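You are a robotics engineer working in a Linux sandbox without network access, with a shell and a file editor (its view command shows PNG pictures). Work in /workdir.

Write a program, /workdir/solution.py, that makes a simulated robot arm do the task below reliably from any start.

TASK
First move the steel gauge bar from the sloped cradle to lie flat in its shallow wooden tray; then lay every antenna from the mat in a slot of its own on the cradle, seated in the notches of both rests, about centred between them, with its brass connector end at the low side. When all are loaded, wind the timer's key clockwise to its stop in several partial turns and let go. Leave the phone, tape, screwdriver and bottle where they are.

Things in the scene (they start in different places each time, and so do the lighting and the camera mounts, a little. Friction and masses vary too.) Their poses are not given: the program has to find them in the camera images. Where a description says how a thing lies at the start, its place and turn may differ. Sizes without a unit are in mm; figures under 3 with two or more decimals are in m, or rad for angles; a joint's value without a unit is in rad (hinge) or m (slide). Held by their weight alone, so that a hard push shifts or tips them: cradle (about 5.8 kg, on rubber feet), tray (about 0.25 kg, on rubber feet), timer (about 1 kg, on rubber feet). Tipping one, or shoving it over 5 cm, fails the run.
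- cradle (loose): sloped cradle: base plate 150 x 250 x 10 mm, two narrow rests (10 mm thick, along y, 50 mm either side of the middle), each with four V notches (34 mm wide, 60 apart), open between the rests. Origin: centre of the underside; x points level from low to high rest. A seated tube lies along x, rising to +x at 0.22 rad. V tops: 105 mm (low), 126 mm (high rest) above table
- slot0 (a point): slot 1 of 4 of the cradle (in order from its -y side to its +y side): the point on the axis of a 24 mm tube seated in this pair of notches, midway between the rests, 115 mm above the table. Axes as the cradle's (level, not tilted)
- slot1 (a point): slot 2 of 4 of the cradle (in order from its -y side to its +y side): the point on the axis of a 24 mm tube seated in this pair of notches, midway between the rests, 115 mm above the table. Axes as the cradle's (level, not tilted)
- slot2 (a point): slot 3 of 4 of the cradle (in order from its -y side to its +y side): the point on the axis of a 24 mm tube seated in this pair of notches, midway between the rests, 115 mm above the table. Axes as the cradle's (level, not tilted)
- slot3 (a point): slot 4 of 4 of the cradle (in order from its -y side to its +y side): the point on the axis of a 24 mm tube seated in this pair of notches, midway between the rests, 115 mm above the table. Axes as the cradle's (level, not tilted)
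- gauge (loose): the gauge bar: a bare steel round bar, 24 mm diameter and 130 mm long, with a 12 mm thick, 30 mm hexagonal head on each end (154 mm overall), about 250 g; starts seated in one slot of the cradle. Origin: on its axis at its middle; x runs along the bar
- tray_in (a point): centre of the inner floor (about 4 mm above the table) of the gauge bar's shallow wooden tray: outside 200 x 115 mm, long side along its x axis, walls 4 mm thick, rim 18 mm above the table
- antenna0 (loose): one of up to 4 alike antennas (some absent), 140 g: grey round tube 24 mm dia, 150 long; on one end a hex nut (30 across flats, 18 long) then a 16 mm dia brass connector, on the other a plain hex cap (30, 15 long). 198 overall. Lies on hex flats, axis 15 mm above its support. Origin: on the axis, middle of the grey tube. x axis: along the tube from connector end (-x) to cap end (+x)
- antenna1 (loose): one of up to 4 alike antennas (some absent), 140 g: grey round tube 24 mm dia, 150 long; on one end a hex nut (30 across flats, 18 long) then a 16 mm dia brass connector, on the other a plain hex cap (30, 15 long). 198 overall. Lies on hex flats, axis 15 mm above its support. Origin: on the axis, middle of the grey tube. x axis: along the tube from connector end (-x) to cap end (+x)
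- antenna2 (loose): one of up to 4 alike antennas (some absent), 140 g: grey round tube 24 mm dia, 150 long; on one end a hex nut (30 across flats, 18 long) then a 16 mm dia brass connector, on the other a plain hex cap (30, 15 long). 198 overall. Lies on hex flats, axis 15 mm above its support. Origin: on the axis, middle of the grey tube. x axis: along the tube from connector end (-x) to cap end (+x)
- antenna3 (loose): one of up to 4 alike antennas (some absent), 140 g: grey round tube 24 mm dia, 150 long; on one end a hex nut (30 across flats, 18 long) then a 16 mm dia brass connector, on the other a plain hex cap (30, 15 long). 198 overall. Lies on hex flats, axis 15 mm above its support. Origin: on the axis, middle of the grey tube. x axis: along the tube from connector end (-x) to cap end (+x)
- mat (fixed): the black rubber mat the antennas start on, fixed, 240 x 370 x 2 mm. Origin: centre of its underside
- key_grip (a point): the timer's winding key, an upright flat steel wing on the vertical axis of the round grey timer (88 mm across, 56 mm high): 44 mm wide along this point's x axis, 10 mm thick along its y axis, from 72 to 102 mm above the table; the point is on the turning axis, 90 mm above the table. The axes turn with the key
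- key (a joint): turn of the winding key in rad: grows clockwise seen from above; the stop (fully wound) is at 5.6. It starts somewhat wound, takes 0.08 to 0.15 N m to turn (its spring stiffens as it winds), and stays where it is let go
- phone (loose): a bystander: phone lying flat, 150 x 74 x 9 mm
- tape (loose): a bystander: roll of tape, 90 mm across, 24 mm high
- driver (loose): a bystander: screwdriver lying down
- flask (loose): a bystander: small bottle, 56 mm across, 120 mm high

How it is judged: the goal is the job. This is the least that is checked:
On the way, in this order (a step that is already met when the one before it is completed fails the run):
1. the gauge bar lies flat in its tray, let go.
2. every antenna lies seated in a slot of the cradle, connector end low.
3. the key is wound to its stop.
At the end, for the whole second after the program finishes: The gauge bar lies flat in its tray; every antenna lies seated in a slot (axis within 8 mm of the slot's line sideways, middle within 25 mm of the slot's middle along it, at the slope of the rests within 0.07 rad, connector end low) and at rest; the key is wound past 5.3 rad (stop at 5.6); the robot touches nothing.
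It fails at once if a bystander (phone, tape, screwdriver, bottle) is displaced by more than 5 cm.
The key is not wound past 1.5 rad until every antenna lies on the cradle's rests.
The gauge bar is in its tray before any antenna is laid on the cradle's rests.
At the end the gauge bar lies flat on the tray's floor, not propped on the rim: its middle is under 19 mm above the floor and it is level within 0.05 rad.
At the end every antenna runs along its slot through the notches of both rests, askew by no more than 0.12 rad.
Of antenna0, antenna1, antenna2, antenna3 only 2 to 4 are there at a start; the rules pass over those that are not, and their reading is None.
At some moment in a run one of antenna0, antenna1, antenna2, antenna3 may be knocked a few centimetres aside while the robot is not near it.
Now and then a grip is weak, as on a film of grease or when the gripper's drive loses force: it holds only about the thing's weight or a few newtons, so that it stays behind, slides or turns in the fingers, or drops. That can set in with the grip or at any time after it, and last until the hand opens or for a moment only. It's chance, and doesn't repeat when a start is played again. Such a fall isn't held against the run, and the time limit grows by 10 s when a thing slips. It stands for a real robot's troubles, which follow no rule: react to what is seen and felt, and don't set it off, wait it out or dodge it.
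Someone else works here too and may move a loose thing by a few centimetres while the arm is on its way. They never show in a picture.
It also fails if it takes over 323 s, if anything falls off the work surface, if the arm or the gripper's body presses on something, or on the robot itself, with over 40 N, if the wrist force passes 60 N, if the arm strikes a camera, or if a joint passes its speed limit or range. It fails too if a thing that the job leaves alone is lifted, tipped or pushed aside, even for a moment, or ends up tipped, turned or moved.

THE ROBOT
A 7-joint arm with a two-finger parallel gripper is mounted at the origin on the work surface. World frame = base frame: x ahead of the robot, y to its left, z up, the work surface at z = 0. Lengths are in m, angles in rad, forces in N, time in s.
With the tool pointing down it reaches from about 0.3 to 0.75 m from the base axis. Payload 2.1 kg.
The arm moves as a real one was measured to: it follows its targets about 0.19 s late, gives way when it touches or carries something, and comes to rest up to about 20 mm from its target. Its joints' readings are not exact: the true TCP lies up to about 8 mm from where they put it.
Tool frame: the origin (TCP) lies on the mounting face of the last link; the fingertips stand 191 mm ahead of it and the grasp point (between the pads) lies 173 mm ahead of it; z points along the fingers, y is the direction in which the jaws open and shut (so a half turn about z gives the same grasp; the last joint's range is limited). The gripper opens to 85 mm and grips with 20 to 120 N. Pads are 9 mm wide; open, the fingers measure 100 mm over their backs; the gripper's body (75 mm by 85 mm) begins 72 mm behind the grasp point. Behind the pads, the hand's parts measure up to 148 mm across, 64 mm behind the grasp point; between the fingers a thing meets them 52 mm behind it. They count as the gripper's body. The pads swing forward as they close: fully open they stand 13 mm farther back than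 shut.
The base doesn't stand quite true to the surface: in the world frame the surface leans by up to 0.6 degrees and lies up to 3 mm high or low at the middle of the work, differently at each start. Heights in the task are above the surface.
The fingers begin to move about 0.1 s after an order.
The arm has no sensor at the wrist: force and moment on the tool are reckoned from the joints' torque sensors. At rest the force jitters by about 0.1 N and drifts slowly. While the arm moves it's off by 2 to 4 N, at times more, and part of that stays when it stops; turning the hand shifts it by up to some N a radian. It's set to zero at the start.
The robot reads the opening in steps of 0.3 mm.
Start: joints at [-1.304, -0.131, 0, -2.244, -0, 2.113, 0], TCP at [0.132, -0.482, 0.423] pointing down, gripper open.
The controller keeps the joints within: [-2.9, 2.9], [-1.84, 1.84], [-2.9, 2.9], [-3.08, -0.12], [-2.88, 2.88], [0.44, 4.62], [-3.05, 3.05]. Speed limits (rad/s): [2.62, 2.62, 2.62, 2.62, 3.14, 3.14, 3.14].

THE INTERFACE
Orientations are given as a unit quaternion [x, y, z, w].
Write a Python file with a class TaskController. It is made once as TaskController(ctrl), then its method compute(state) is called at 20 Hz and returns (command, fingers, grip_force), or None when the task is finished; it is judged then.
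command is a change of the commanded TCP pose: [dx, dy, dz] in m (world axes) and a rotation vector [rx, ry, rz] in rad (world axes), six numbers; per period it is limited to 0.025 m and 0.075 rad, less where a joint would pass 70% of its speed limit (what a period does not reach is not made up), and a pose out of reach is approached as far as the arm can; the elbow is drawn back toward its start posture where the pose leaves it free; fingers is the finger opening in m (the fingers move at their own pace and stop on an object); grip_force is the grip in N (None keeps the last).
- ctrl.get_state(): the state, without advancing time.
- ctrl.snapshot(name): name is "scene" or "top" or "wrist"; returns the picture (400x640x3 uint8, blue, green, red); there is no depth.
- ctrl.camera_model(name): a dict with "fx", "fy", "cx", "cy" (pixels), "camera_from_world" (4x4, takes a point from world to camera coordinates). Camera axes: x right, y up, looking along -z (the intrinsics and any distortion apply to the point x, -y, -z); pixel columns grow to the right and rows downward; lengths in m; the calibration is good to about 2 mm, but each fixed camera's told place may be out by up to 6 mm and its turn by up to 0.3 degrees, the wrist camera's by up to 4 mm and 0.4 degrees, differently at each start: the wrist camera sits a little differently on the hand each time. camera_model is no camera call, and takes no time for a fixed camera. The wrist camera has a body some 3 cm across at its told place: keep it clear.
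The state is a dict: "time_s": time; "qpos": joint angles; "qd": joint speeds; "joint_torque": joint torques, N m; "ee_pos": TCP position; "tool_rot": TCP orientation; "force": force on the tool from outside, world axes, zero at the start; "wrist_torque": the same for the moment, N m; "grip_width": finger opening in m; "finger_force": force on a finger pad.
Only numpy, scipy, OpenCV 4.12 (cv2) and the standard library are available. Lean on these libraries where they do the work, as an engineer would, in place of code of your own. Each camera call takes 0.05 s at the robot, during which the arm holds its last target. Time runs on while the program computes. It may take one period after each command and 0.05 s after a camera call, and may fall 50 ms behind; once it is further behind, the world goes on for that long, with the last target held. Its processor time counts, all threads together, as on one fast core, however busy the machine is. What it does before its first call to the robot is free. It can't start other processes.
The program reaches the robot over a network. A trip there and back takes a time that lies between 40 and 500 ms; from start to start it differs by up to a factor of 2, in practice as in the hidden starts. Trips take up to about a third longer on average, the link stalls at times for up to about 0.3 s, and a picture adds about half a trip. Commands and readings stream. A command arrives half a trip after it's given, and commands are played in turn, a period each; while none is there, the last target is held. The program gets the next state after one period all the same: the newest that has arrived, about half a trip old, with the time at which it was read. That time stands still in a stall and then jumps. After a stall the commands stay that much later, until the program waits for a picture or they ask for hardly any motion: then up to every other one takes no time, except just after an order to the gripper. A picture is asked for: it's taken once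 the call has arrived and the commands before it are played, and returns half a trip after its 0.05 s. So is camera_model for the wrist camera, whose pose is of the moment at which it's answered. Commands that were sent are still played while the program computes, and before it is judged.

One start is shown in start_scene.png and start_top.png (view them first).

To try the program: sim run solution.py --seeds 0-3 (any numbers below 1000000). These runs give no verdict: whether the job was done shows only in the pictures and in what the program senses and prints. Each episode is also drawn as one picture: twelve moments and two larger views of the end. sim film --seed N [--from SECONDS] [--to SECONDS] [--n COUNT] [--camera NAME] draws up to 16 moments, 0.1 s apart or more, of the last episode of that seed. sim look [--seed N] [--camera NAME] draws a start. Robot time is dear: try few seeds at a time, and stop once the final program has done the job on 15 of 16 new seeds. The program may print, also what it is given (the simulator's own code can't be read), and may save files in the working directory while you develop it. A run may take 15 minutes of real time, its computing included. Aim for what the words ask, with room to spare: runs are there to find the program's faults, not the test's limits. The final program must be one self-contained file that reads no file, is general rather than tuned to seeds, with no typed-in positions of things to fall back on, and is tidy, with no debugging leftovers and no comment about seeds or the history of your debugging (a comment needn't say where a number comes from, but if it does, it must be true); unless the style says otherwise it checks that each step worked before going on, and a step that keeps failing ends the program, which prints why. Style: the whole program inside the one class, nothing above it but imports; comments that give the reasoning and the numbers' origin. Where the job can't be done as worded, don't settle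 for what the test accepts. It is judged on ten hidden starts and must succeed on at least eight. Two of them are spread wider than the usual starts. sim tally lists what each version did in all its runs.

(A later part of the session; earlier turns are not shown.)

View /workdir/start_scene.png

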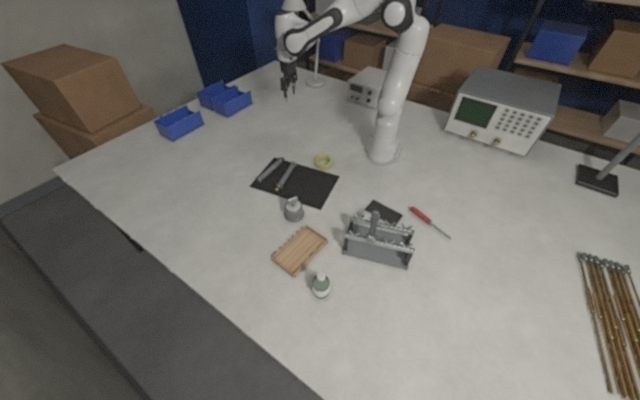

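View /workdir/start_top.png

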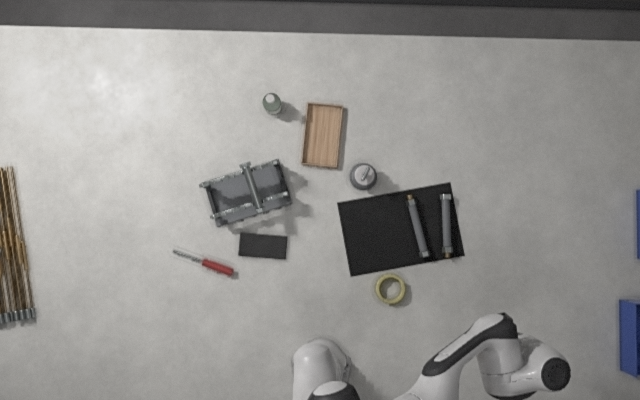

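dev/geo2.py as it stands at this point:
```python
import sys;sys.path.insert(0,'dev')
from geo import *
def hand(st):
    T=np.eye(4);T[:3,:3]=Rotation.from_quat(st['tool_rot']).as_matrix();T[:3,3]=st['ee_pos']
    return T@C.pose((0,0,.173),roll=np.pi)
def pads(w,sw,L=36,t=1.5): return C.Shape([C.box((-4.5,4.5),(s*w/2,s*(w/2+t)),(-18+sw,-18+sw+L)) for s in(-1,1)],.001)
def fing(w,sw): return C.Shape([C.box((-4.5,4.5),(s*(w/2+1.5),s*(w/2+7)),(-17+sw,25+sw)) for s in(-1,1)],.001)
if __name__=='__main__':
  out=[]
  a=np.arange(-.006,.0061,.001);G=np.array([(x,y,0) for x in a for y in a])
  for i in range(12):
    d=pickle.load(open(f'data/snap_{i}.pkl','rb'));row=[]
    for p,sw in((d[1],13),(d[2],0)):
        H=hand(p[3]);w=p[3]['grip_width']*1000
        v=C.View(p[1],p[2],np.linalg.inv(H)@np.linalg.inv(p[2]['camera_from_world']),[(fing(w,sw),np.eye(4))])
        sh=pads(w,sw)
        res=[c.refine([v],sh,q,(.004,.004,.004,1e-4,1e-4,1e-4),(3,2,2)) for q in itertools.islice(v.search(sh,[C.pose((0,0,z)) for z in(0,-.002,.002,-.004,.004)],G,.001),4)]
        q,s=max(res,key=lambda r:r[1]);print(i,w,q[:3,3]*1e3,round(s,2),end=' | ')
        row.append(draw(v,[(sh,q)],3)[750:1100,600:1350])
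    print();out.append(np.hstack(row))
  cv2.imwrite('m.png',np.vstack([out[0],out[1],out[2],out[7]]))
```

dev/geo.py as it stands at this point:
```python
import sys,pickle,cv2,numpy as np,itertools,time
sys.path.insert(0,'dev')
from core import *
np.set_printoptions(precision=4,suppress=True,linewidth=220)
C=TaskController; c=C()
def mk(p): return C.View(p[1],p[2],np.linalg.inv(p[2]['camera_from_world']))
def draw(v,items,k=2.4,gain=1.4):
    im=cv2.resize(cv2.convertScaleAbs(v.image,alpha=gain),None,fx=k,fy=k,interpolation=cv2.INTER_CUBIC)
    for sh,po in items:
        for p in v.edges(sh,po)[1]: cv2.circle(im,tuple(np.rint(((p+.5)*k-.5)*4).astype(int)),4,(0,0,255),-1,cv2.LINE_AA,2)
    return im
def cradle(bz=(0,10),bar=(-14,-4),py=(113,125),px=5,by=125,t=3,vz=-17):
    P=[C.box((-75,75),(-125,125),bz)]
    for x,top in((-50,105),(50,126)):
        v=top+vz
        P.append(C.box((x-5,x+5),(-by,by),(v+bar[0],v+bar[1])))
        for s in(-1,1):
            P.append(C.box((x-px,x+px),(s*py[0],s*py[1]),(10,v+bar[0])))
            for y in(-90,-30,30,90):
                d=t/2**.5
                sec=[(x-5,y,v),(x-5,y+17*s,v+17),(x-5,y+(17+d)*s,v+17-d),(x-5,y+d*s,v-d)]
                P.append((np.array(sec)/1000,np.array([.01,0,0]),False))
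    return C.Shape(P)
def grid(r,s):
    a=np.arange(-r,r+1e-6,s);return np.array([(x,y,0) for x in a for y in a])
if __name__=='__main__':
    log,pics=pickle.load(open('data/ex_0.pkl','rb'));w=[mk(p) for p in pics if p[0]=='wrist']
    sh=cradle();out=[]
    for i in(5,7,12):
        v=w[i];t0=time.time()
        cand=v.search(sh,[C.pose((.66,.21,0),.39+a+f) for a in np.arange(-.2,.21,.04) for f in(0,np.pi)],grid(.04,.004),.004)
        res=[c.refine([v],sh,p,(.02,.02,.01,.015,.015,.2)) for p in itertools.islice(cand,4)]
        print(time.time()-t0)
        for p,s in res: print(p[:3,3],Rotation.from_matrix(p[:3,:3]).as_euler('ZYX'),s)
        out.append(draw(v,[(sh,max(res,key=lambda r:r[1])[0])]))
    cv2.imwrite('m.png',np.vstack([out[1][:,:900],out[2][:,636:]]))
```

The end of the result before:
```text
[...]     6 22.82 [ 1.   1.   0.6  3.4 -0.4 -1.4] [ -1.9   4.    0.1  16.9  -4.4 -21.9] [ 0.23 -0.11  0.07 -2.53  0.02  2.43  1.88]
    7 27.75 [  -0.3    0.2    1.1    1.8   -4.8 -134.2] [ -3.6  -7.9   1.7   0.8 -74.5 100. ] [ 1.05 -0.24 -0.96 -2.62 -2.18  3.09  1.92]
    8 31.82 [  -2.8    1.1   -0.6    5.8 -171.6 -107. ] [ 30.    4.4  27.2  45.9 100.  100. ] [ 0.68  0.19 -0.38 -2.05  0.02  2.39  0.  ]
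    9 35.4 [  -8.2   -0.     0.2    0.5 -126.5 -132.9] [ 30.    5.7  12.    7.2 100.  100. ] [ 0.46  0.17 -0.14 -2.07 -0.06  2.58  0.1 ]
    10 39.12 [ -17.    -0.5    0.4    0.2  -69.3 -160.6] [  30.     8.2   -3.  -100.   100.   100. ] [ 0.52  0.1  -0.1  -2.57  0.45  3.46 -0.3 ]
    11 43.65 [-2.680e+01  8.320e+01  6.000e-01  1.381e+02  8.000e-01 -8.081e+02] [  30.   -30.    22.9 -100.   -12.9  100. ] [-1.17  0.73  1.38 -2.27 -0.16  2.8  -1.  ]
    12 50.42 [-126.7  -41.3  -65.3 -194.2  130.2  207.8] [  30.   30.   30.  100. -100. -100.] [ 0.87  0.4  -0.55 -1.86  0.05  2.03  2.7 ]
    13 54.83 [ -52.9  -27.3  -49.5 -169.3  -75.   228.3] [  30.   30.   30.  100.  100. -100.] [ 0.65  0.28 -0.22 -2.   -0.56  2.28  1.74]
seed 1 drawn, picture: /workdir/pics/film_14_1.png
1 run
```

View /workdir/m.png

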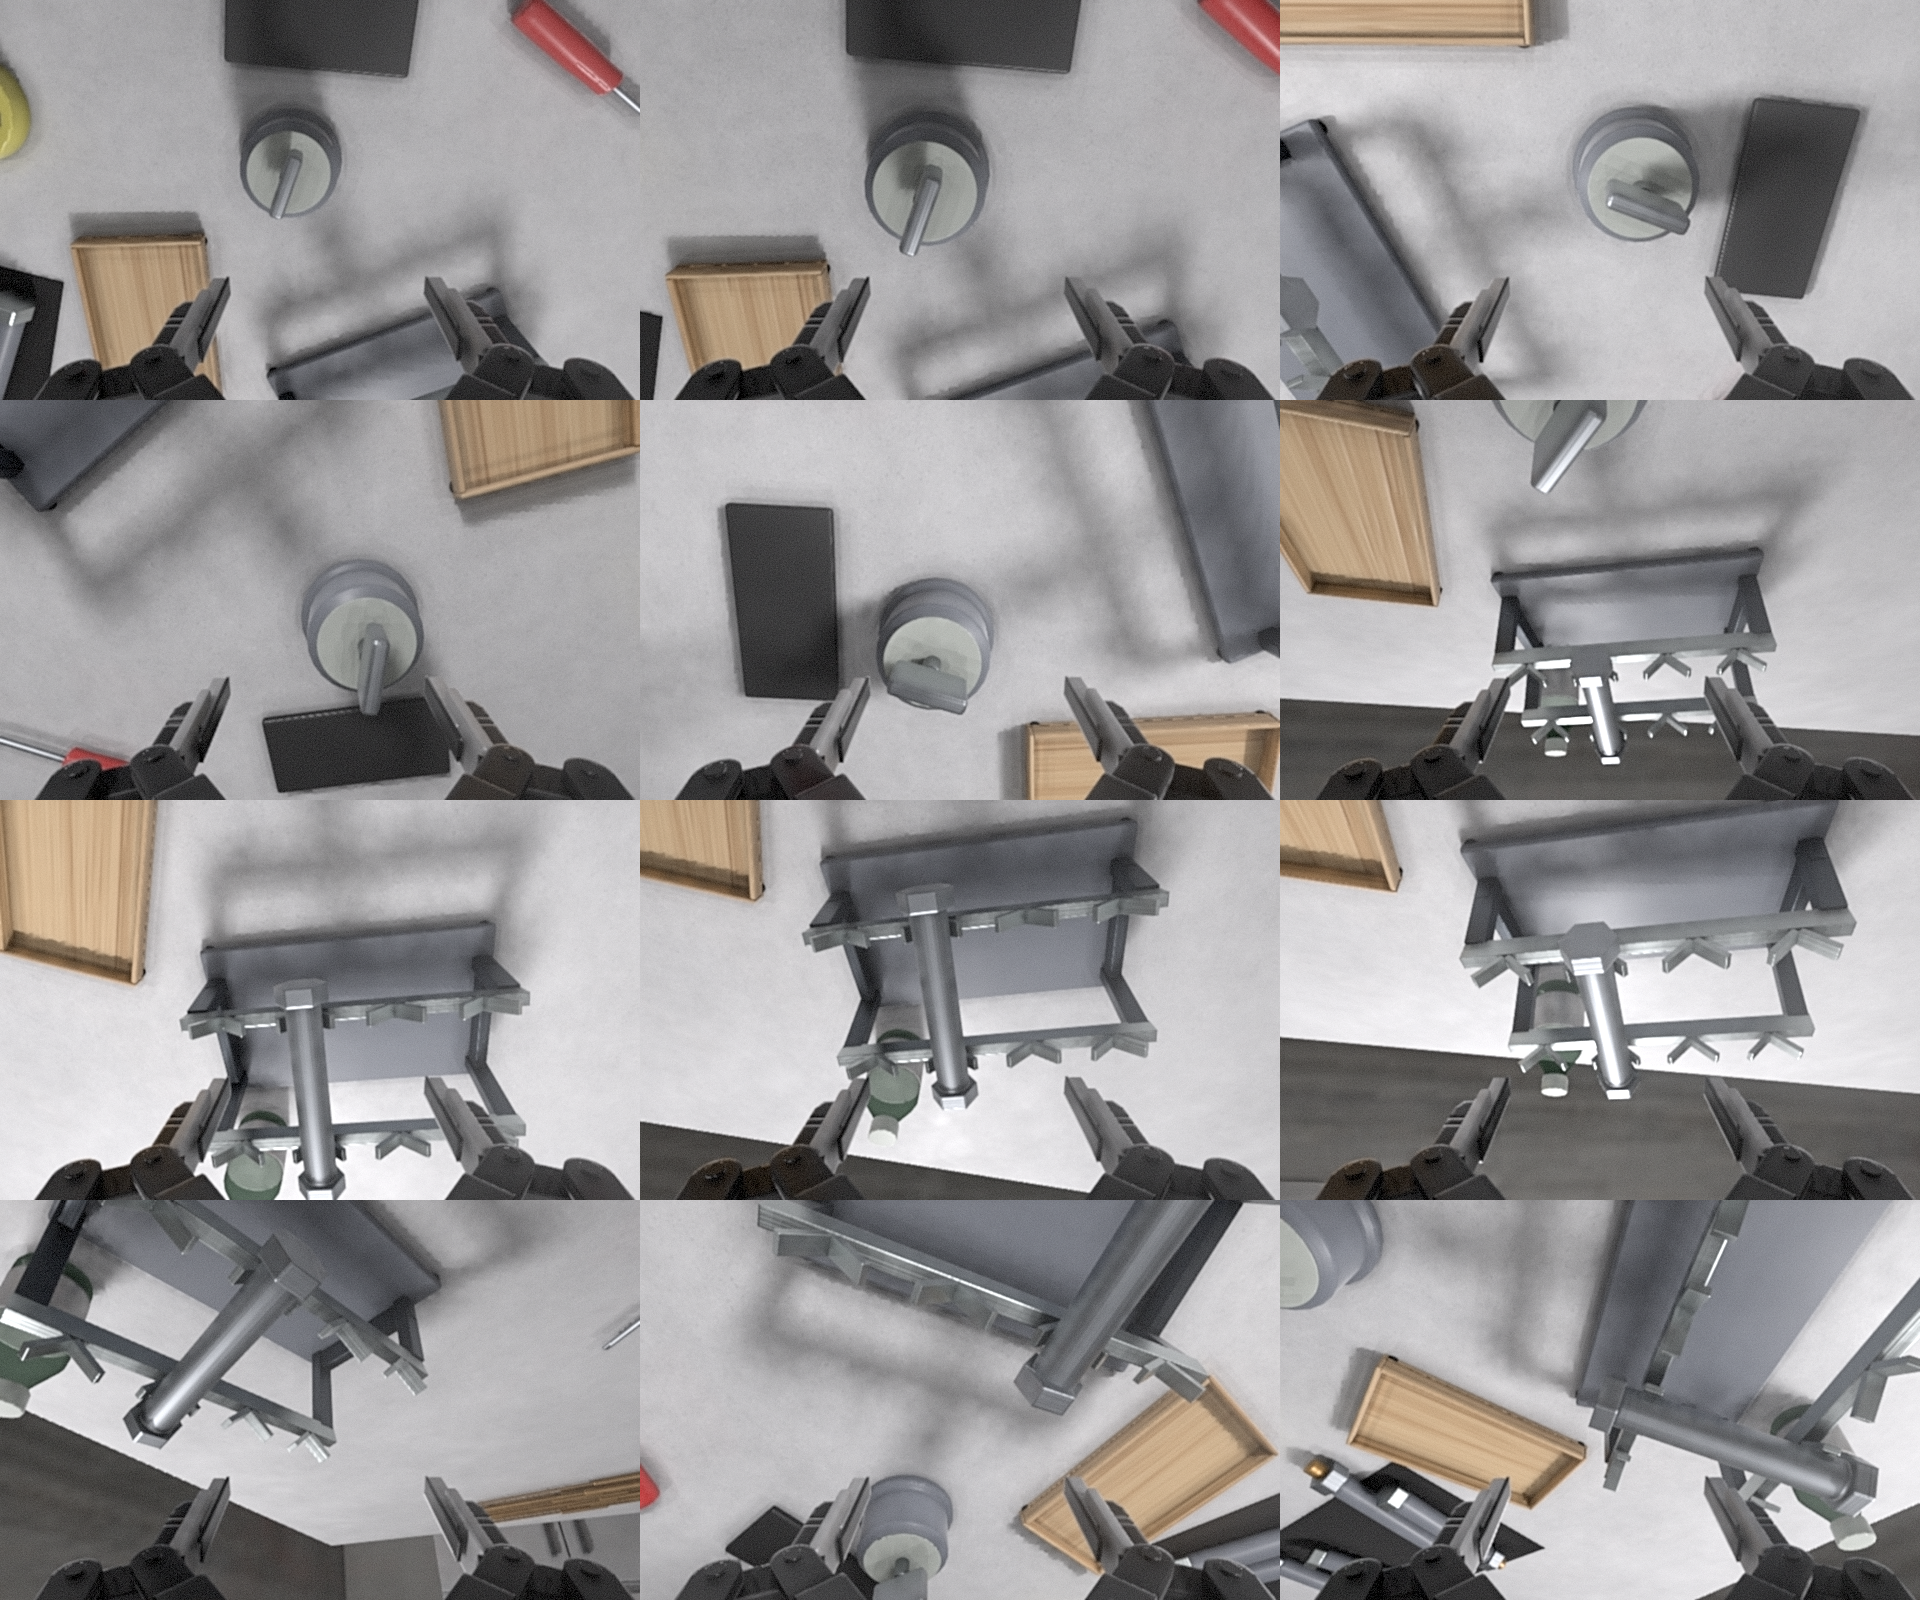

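```bash
cd /workdir; cat > dev/geo4.py <<'E'
import sys;sys.path.insert(0,'dev')
from geo2 import *
def cradle(d):
    P=[C.box((-75,75),(-125,125),(d['b0'],d['b1']))]
    for s in(-1,1): P.append(C.box((-50,50),(s*d['r0'],s*d['r1']),(d['b1'],d['rz'])))
    for x,top in((-50,105),(50,126)):
        v=top+d['vz'];t=d['t']/2**.5;w=d['w']
        P.append(C.box((x-5,x+5),(-d['by'],d['by']),(top+d['bar0'],top+d['bar1'])))
        for s in(-1,1):
            P.append(C.box((x-d['px'],x+d['px']),(s*d['p0'],s*d['p1']),(d['b1'],top+d['bar0'])))
            for y in(-90,-30,30,90):
                sec=[(x-5,y,v),(x-5,y+w*s,v+w),(x-5,y+(w+t)*s,v+w-t),(x-5,y+t*s,v-t)]
                P.append((np.array(sec)/1000,np.array([.01,0,0]),False))
    return C.Shape(P)
HEX=15/np.cos(np.pi/6)
gauge=C.Shape([C.rod(0,(-65,65),12),C.rod(0,(-77,-65),HEX,6),C.rod(0,(65,77),HEX,6)],.003)
grip=C.Shape([C.box((-6,6),(s*42,s*54),(-7,40)) for s in(-1,1)]+[C.box((-16,16),(s*40,s*66),(18,45)) for s in(-1,1)]+[C.box((-20,20),(s*22,s*76),(42,90)) for s in(-1,1)])
def sharp(v,sh,p):
    pts,px,n=v.edges(sh,p)
    return v.saturate(v.profile(px,n,0)[:,0]*.6).sum(),len(pts)
if __name__=='__main__':
    d=dict(b0=0,b1=10,r0=107,r1=119,rz=22,vz=-17,t=4,w=17,by=120,bar0=-32,bar1=-20,px=6,p0=107,p1=119)
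    pics=pickle.load(open('data/ex_1.pkl','rb'))[1];pics0=[p for p in pickle.load(open('data/ex_0.pkl','rb'))[1] if p[0]=='wrist']
    PP=[pics[i] for i in(7,8,9,10,11,12,13)]+[pics0[7],pics0[5]]
    V=[mk(p) for p in PP];G=C.pose((.664,.211,.002),.4)@C.pose((0,-.03,.115),0,.22)
    for v,p in zip(V,PP): v.screens=[(grip,hand(p[3])),(gauge,G)]
    sh=cradle(d);F=(.02,.02,.01,.015,.015,.2)
    poses=[max([c.refine([v],sh,p,F) for p in itertools.islice(v.search(sh,[C.pose((.664,.211,z),.4) for z in(0,.004,-.004)],grid(.012,.002),.002),6)],key=lambda r:r[1])[0] for v in V]
    def tot(d):
        sh=cradle(d);r=np.array([sharp(v,sh,p) for v,p in zip(V,poses)]);return (r[:,0]-.3*r[:,1]).sum()
    for it in range(4):
        for k in d:
            vals=d[k]+np.array([0,-3,-2,-1,-.5,.5,1,2,3]);vals=vals[vals>0.4] if k=='t' else vals
            d[k]=float(vals[np.argmax([tot({**d,k:x}) for x in vals])])
        sh=cradle(d);r=[c.refine([v],sh,p,F,(3,2,2)) for v,p in zip(V,poses)];poses=[x[0] for x in r]
        print(d,np.array([x[1] for x in r]))
    for p in poses:print(p[:3,3],Rotation.from_matrix(p[:3,:3]).as_euler('ZYX'))
    cv2.imwrite('m.png',np.vstack([draw(V[3],[(sh,poses[3])],2.4,1.2)[:800],draw(V[4],[(sh,poses[4])],2.4)[:650],draw(V[7],[(sh,poses[7])],2.4)[:850]])[:,:1450])
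E
time python3 dev/geo4.py
```

View /workdir/m.png

```text
{'b0': 0.0, 'b1': 9.0, 'r0': 108.0, 'r1': 120.0, 'rz': 22.0, 'vz': -17.5, 't': 3.5, 'w': 17.0, 'by': 120.0, 'bar0': -32.0, 'bar1': -20.0, 'px': 5.5, 'p0': 106.0, 'p1': 120.0} [0.7122 0.5878 0.5887 0.6068 0.5908 0.5271 0.5374 0.595  0.6725]
{'b0': -0.5, 'b1': 8.5, 'r0': 110.0, 'r1': 120.0, 'rz': 22.0, 'vz': -17.5, 't': 4.0, 'w': 17.0, 'by': 122.0, 'bar0': -32.5, 'bar1': -20.0, 'px': 5.0, 'p0': 105.5, 'p1': 120.0} [0.7178 0.599  0.6016 0.6407 0.5808 0.5274 0.554  0.6267 0.6707]
{'b0': -0.5, 'b1': 8.0, 'r0': 110.5, 'r1': 122.0, 'rz': 24.0, 'vz': -17.5, 't': 4.0, 'w': 17.0, 'by': 122.5, 'bar0': -32.5, 'bar1': -20.0, 'px': 5.0, 'p0': 105.5, 'p1': 120.0} [0.732  0.6154 0.6121 0.6573 0.5881 0.4983 0.555  0.6373 0.6643]
{'b0': -1.0, 'b1': 8.0, 'r0': 111.0, 'r1': 122.0, 'rz': 26.0, 'vz': -17.5, 't': 4.0, 'w': 16.5, 'by': 122.5, 'bar0': -32.5, 'bar1': -20.0, 'px': 5.0, 'p0': 105.5, 'p1': 120.0} [0.7415 0.6208 0.6104 0.6558 0.5829 0.4924 0.5448 0.6357 0.6676]
[0.6579 0.2172 0.0022] [ 0.3948  0.0168 -0.0199]
[0.6628 0.2136 0.0016] [ 0.3918  0.0143 -0.0202]
[0.6633 0.2144 0.0027] [ 0.3943 -0.0199 -0.022 ]
[0.6575 0.2252 0.0042] [ 0.4045  0.0134 -0.0093]
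[0.665  0.2196 0.0024] [ 0.3907 -0.01   -0.0131]
[0.6532 0.2183 0.0046] [0.4019 0.0408 0.0176]
[0.6594 0.2139 0.0059] [ 0.3844  0.0046 -0.0272]
[0.6635 0.2163 0.0035] [ 0.3921  0.008  -0.0166]
[0.6641 0.207  0.0003] [ 0.3905  0.0389 -0.0209]

real	0m29.904s
user	1m28.688s
sys	0m0.157s
```

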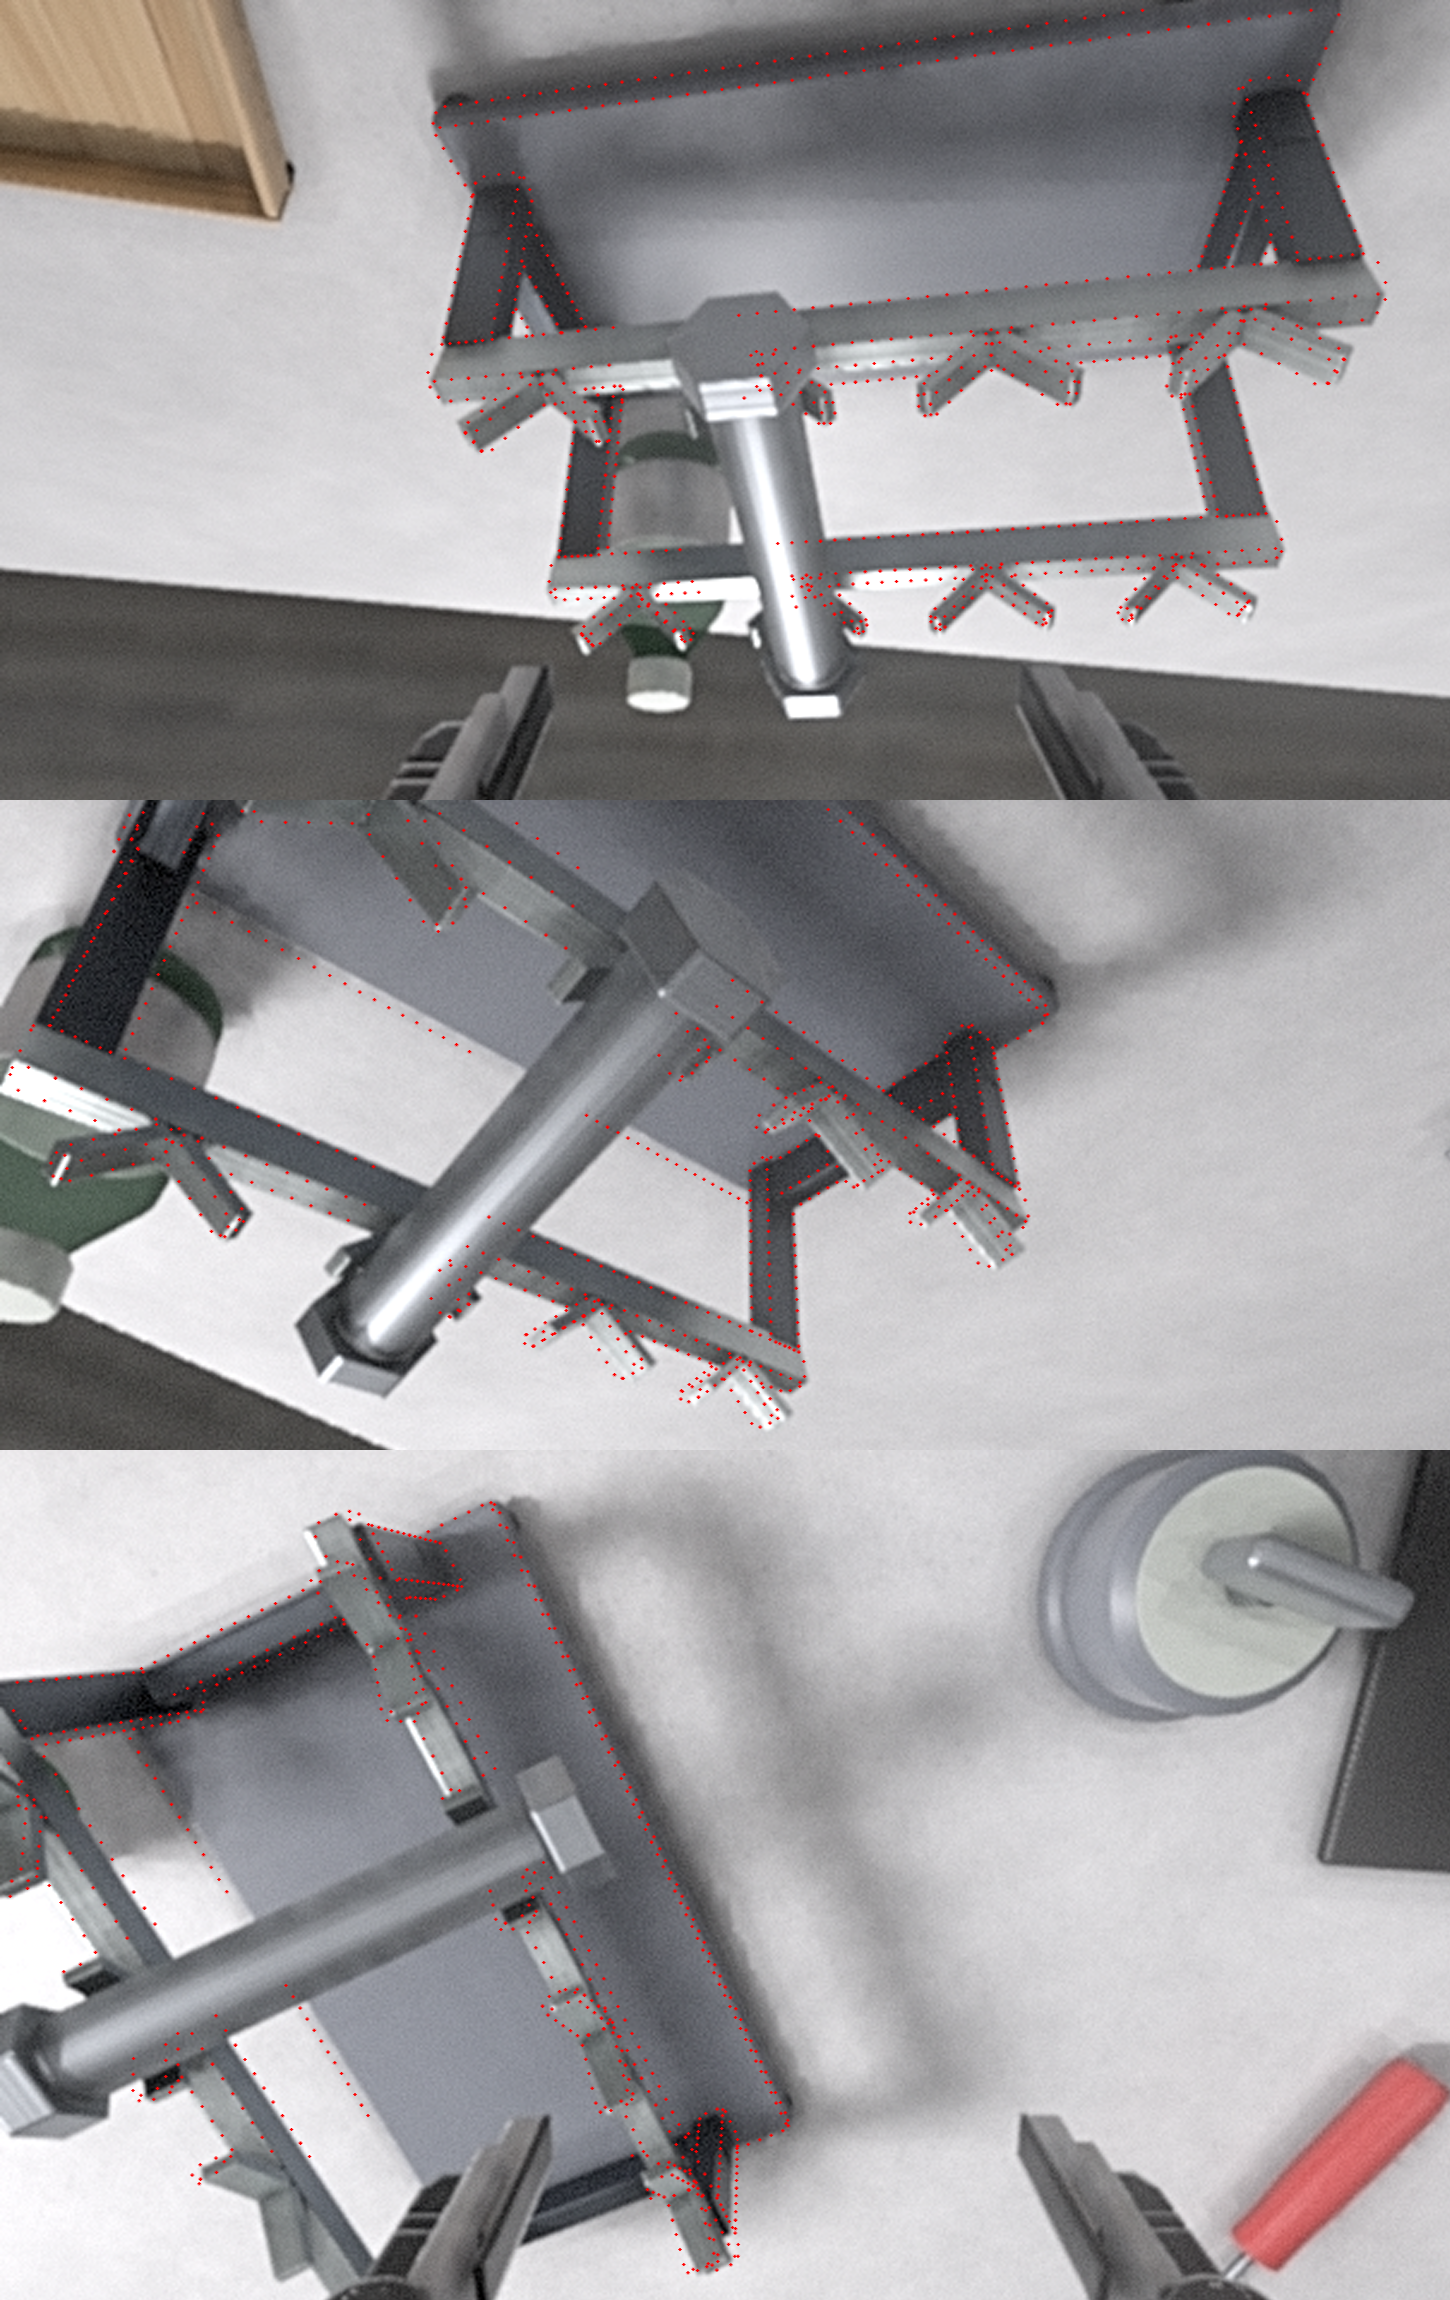

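```bash
cd /workdir; export OPENBLAS_NUM_THREADS=1; cat > dev/geo5.py <<'E'
import sys;sys.path.insert(0,'dev')
from geo4 import *
def cradle(d):
    P=[C.box((-d['bx'],d['bx']),(-d['bY'],d['bY']),(d['b0'],d['b1']))]
    for s in(-1,1): P.append(C.box((-50,50),(s*d['r0'],s*d['r1']),(d['rb'],d['rz'])))
    for x,top in((-50,105),(50,126)):
        v=top+d['vz'];t=d['t']/2**.5;w=d['w']
        P.append(C.box((x-d['bw'],x+d['bw']),(-d['by'],d['by']),(top+d['bar0'],top+d['bar1'])))
        for s in(-1,1):
            P.append(C.box((x-d['px'],x+d['px']),(s*d['p0'],s*d['p1']),(d['b1'],top+d['bar0'])))
            for y in(-90,-30,30,90):
                sec=np.array([(-d['vw'],y,0),(-d['vw'],y+w*s,w),(-d['vw'],y+(w+t)*s,w-t),(-d['vw'],y+t*s,-t)])
                R=C.pose(rise=d['tilt']*.05)[:3,:3]
                P.append(((sec@R.T+[x+d['vx'],0,v])/1000,R@np.array([.002*d['vw'],0,0]),False))
    return C.Shape(P)
def sharp(v,sh,p):
    pts,px,n=v.edges(sh,p)
    return v.saturate(v.profile(px,n,0)[:,0]*.6).sum(),len(pts)
if __name__=='__main__':
    d=dict(tilt=0,bx=74,bY=125,b0=0,b1=10,r0=110,r1=120,rb=12,rz=24,vz=-17,t=4,w=17,by=123,bar0=-31,bar1=-20,px=5,p0=105,p1=120,bw=5,vw=5,vx=0)
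    pics=pickle.load(open('data/ex_1.pkl','rb'))[1];pics0=[p for p in pickle.load(open('data/ex_0.pkl','rb'))[1] if p[0]=='wrist']
    PP=[pics[i] for i in(7,8,9,10,11,12,13)]+[pics0[7],pics0[5],pics0[8]]
    V=[mk(p) for p in PP];G=C.pose((.664,.214,.002),.393)@C.pose((0,-.03,.115),0,.22)
    sh=cradle(d);F=(.02,.02,.01,.03,.03,.2)
    for v,p in zip(V,PP): v.screens=[(grip,hand(p[3])),(gauge,G)]
    def best(v,sh):
        r=[c.refine([v],sh,p,F,(4,3,2,2,1))[0] for p in itertools.islice(v.search(sh,[C.pose((.664,.214,z),.393) for z in(0,.004,-.004)],grid(.012,.002),.002),10)]
        return max(r,key=lambda p:np.divide(*sharp(v,sh,p)))
    def tot(d):
        sh=cradle(d);r=np.array([sharp(v,sh,p) for v,p in zip(V,poses)]);return (r[:,0]-.3*r[:,1]).sum()
    for it in range(5):
        poses=[best(v,sh) for v in V]
        for v,p in zip(V,poses): v.screens[1]=(gauge,p@C.pose((0,-.03,.115),0,.22))
        for k in d:
            vals=d[k]+np.array([0,-4.4,-3,-2,-1,-.5,.5,1,2,3,4.4]);vals=vals[vals>0.4] if k in('t','px','bw','vw') else vals
            d[k]=round(float(vals[np.argmax([tot({**d,k:x}) for x in vals])]),1)
        sh=cradle(d)
        print(d,tot(d))
    for v,p in zip(V,poses):print(p[:3,3],Rotation.from_matrix(p[:3,:3]).as_euler('ZYX'),v.score(sh,p))
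    cv2.imwrite('m.png',np.vstack([draw(V[2],[(sh,poses[2])],2.4,1.2)[:800],draw(V[9],[(sh,poses[9])],2.4)[:850],draw(V[7],[(sh,poses[7])],2.4)[:850]]))
E
time python3 dev/geo5.py
```

View /workdir/m.png

```text
{'tilt': 3.0, 'bx': 76.0, 'bY': 125.0, 'b0': 3.0, 'b1': 9.5, 'r0': 109.0, 'r1': 122.0, 'rb': 11.0, 'rz': 25.0, 'vz': -16.5, 't': 3.5, 'w': 17.0, 'by': 121.0, 'bar0': -31.5, 'bar1': -19.5, 'px': 4.5, 'p0': 105.0, 'p1': 119.5, 'bw': 5.0, 'vw': 5.0, 'vx': -0.5} 805.2280255737353
{'tilt': 3.0, 'bx': 76.5, 'bY': 124.5, 'b0': 7.4, 'b1': 10.0, 'r0': 110.0, 'r1': 121.5, 'rb': 10.0, 'rz': 28.0, 'vz': -16.5, 't': 3.5, 'w': 17.0, 'by': 121.5, 'bar0': -32.0, 'bar1': -19.5, 'px': 4.5, 'p0': 105.0, 'p1': 119.5, 'bw': 5.0, 'vw': 5.0, 'vx': -0.5} 1128.9981829820729
{'tilt': 3.5, 'bx': 76.5, 'bY': 125.0, 'b0': 9.4, 'b1': 10.0, 'r0': 109.5, 'r1': 120.5, 'rb': 10.0, 'rz': 28.5, 'vz': -16.0, 't': 4.0, 'w': 17.0, 'by': 121.5, 'bar0': -32.5, 'bar1': -19.5, 'px': 4.5, 'p0': 105.0, 'p1': 119.5, 'bw': 5.0, 'vw': 5.0, 'vx': -0.5} 1266.796109585029
{'tilt': 3.5, 'bx': 76.5, 'bY': 124.5, 'b0': 9.4, 'b1': 10.0, 'r0': 109.5, 'r1': 120.5, 'rb': 10.0, 'rz': 29.0, 'vz': -16.0, 't': 4.0, 'w': 17.0, 'by': 121.5, 'bar0': -32.0, 'bar1': -19.0, 'px': 4.5, 'p0': 105.0, 'p1': 119.5, 'bw': 5.0, 'vw': 5.0, 'vx': -0.5} 1345.4822370283694
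{'tilt': 3.5, 'bx': 76.5, 'bY': 124.5, 'b0': 9.4, 'b1': 10.0, 'r0': 110.0, 'r1': 120.0, 'rb': 10.0, 'rz': 29.0, 'vz': -16.0, 't': 4.0, 'w': 17.0, 'by': 121.5, 'bar0': -32.0, 'bar1': -19.0, 'px': 4.5, 'p0': 105.0, 'p1': 119.5, 'bw': 5.0, 'vw': 5.0, 'vx': -0.5} 1359.02867523441
[0.6579 0.2169 0.0032] [ 0.393  -0.0019 -0.0148] 0.7876762732097198
[0.6609 0.213  0.0023] [ 0.3942  0.0197 -0.0166] 0.6944076742633504
[0.6611 0.2139 0.0023] [ 0.3938  0.0132 -0.0175] 0.672579250233556
[0.6577 0.2255 0.0045] [ 0.4043  0.0053 -0.0075] 0.7473433229713938
[0.6631 0.2176 0.0026] [ 0.3926  0.0004 -0.0164] 0.667114561673216
[0.655  0.2155 0.0021] [ 0.3927  0.0259 -0.0198] 0.6506627543776448
[0.659  0.215  0.0044] [ 0.394   0.0116 -0.011 ] 0.6481795639315369
[0.6633 0.2157 0.0026] [ 0.3929  0.0147 -0.0084] 0.7241681058665062
[0.6636 0.207  0.0021] [ 0.3882  0.0184 -0.0168] 0.7155556230213563
[0.6559 0.2128 0.    ] [ 0.3939  0.0264 -0.0033] 0.5935922717643249

real	1m26.512s
user	1m26.196s
sys	0m0.165s
```

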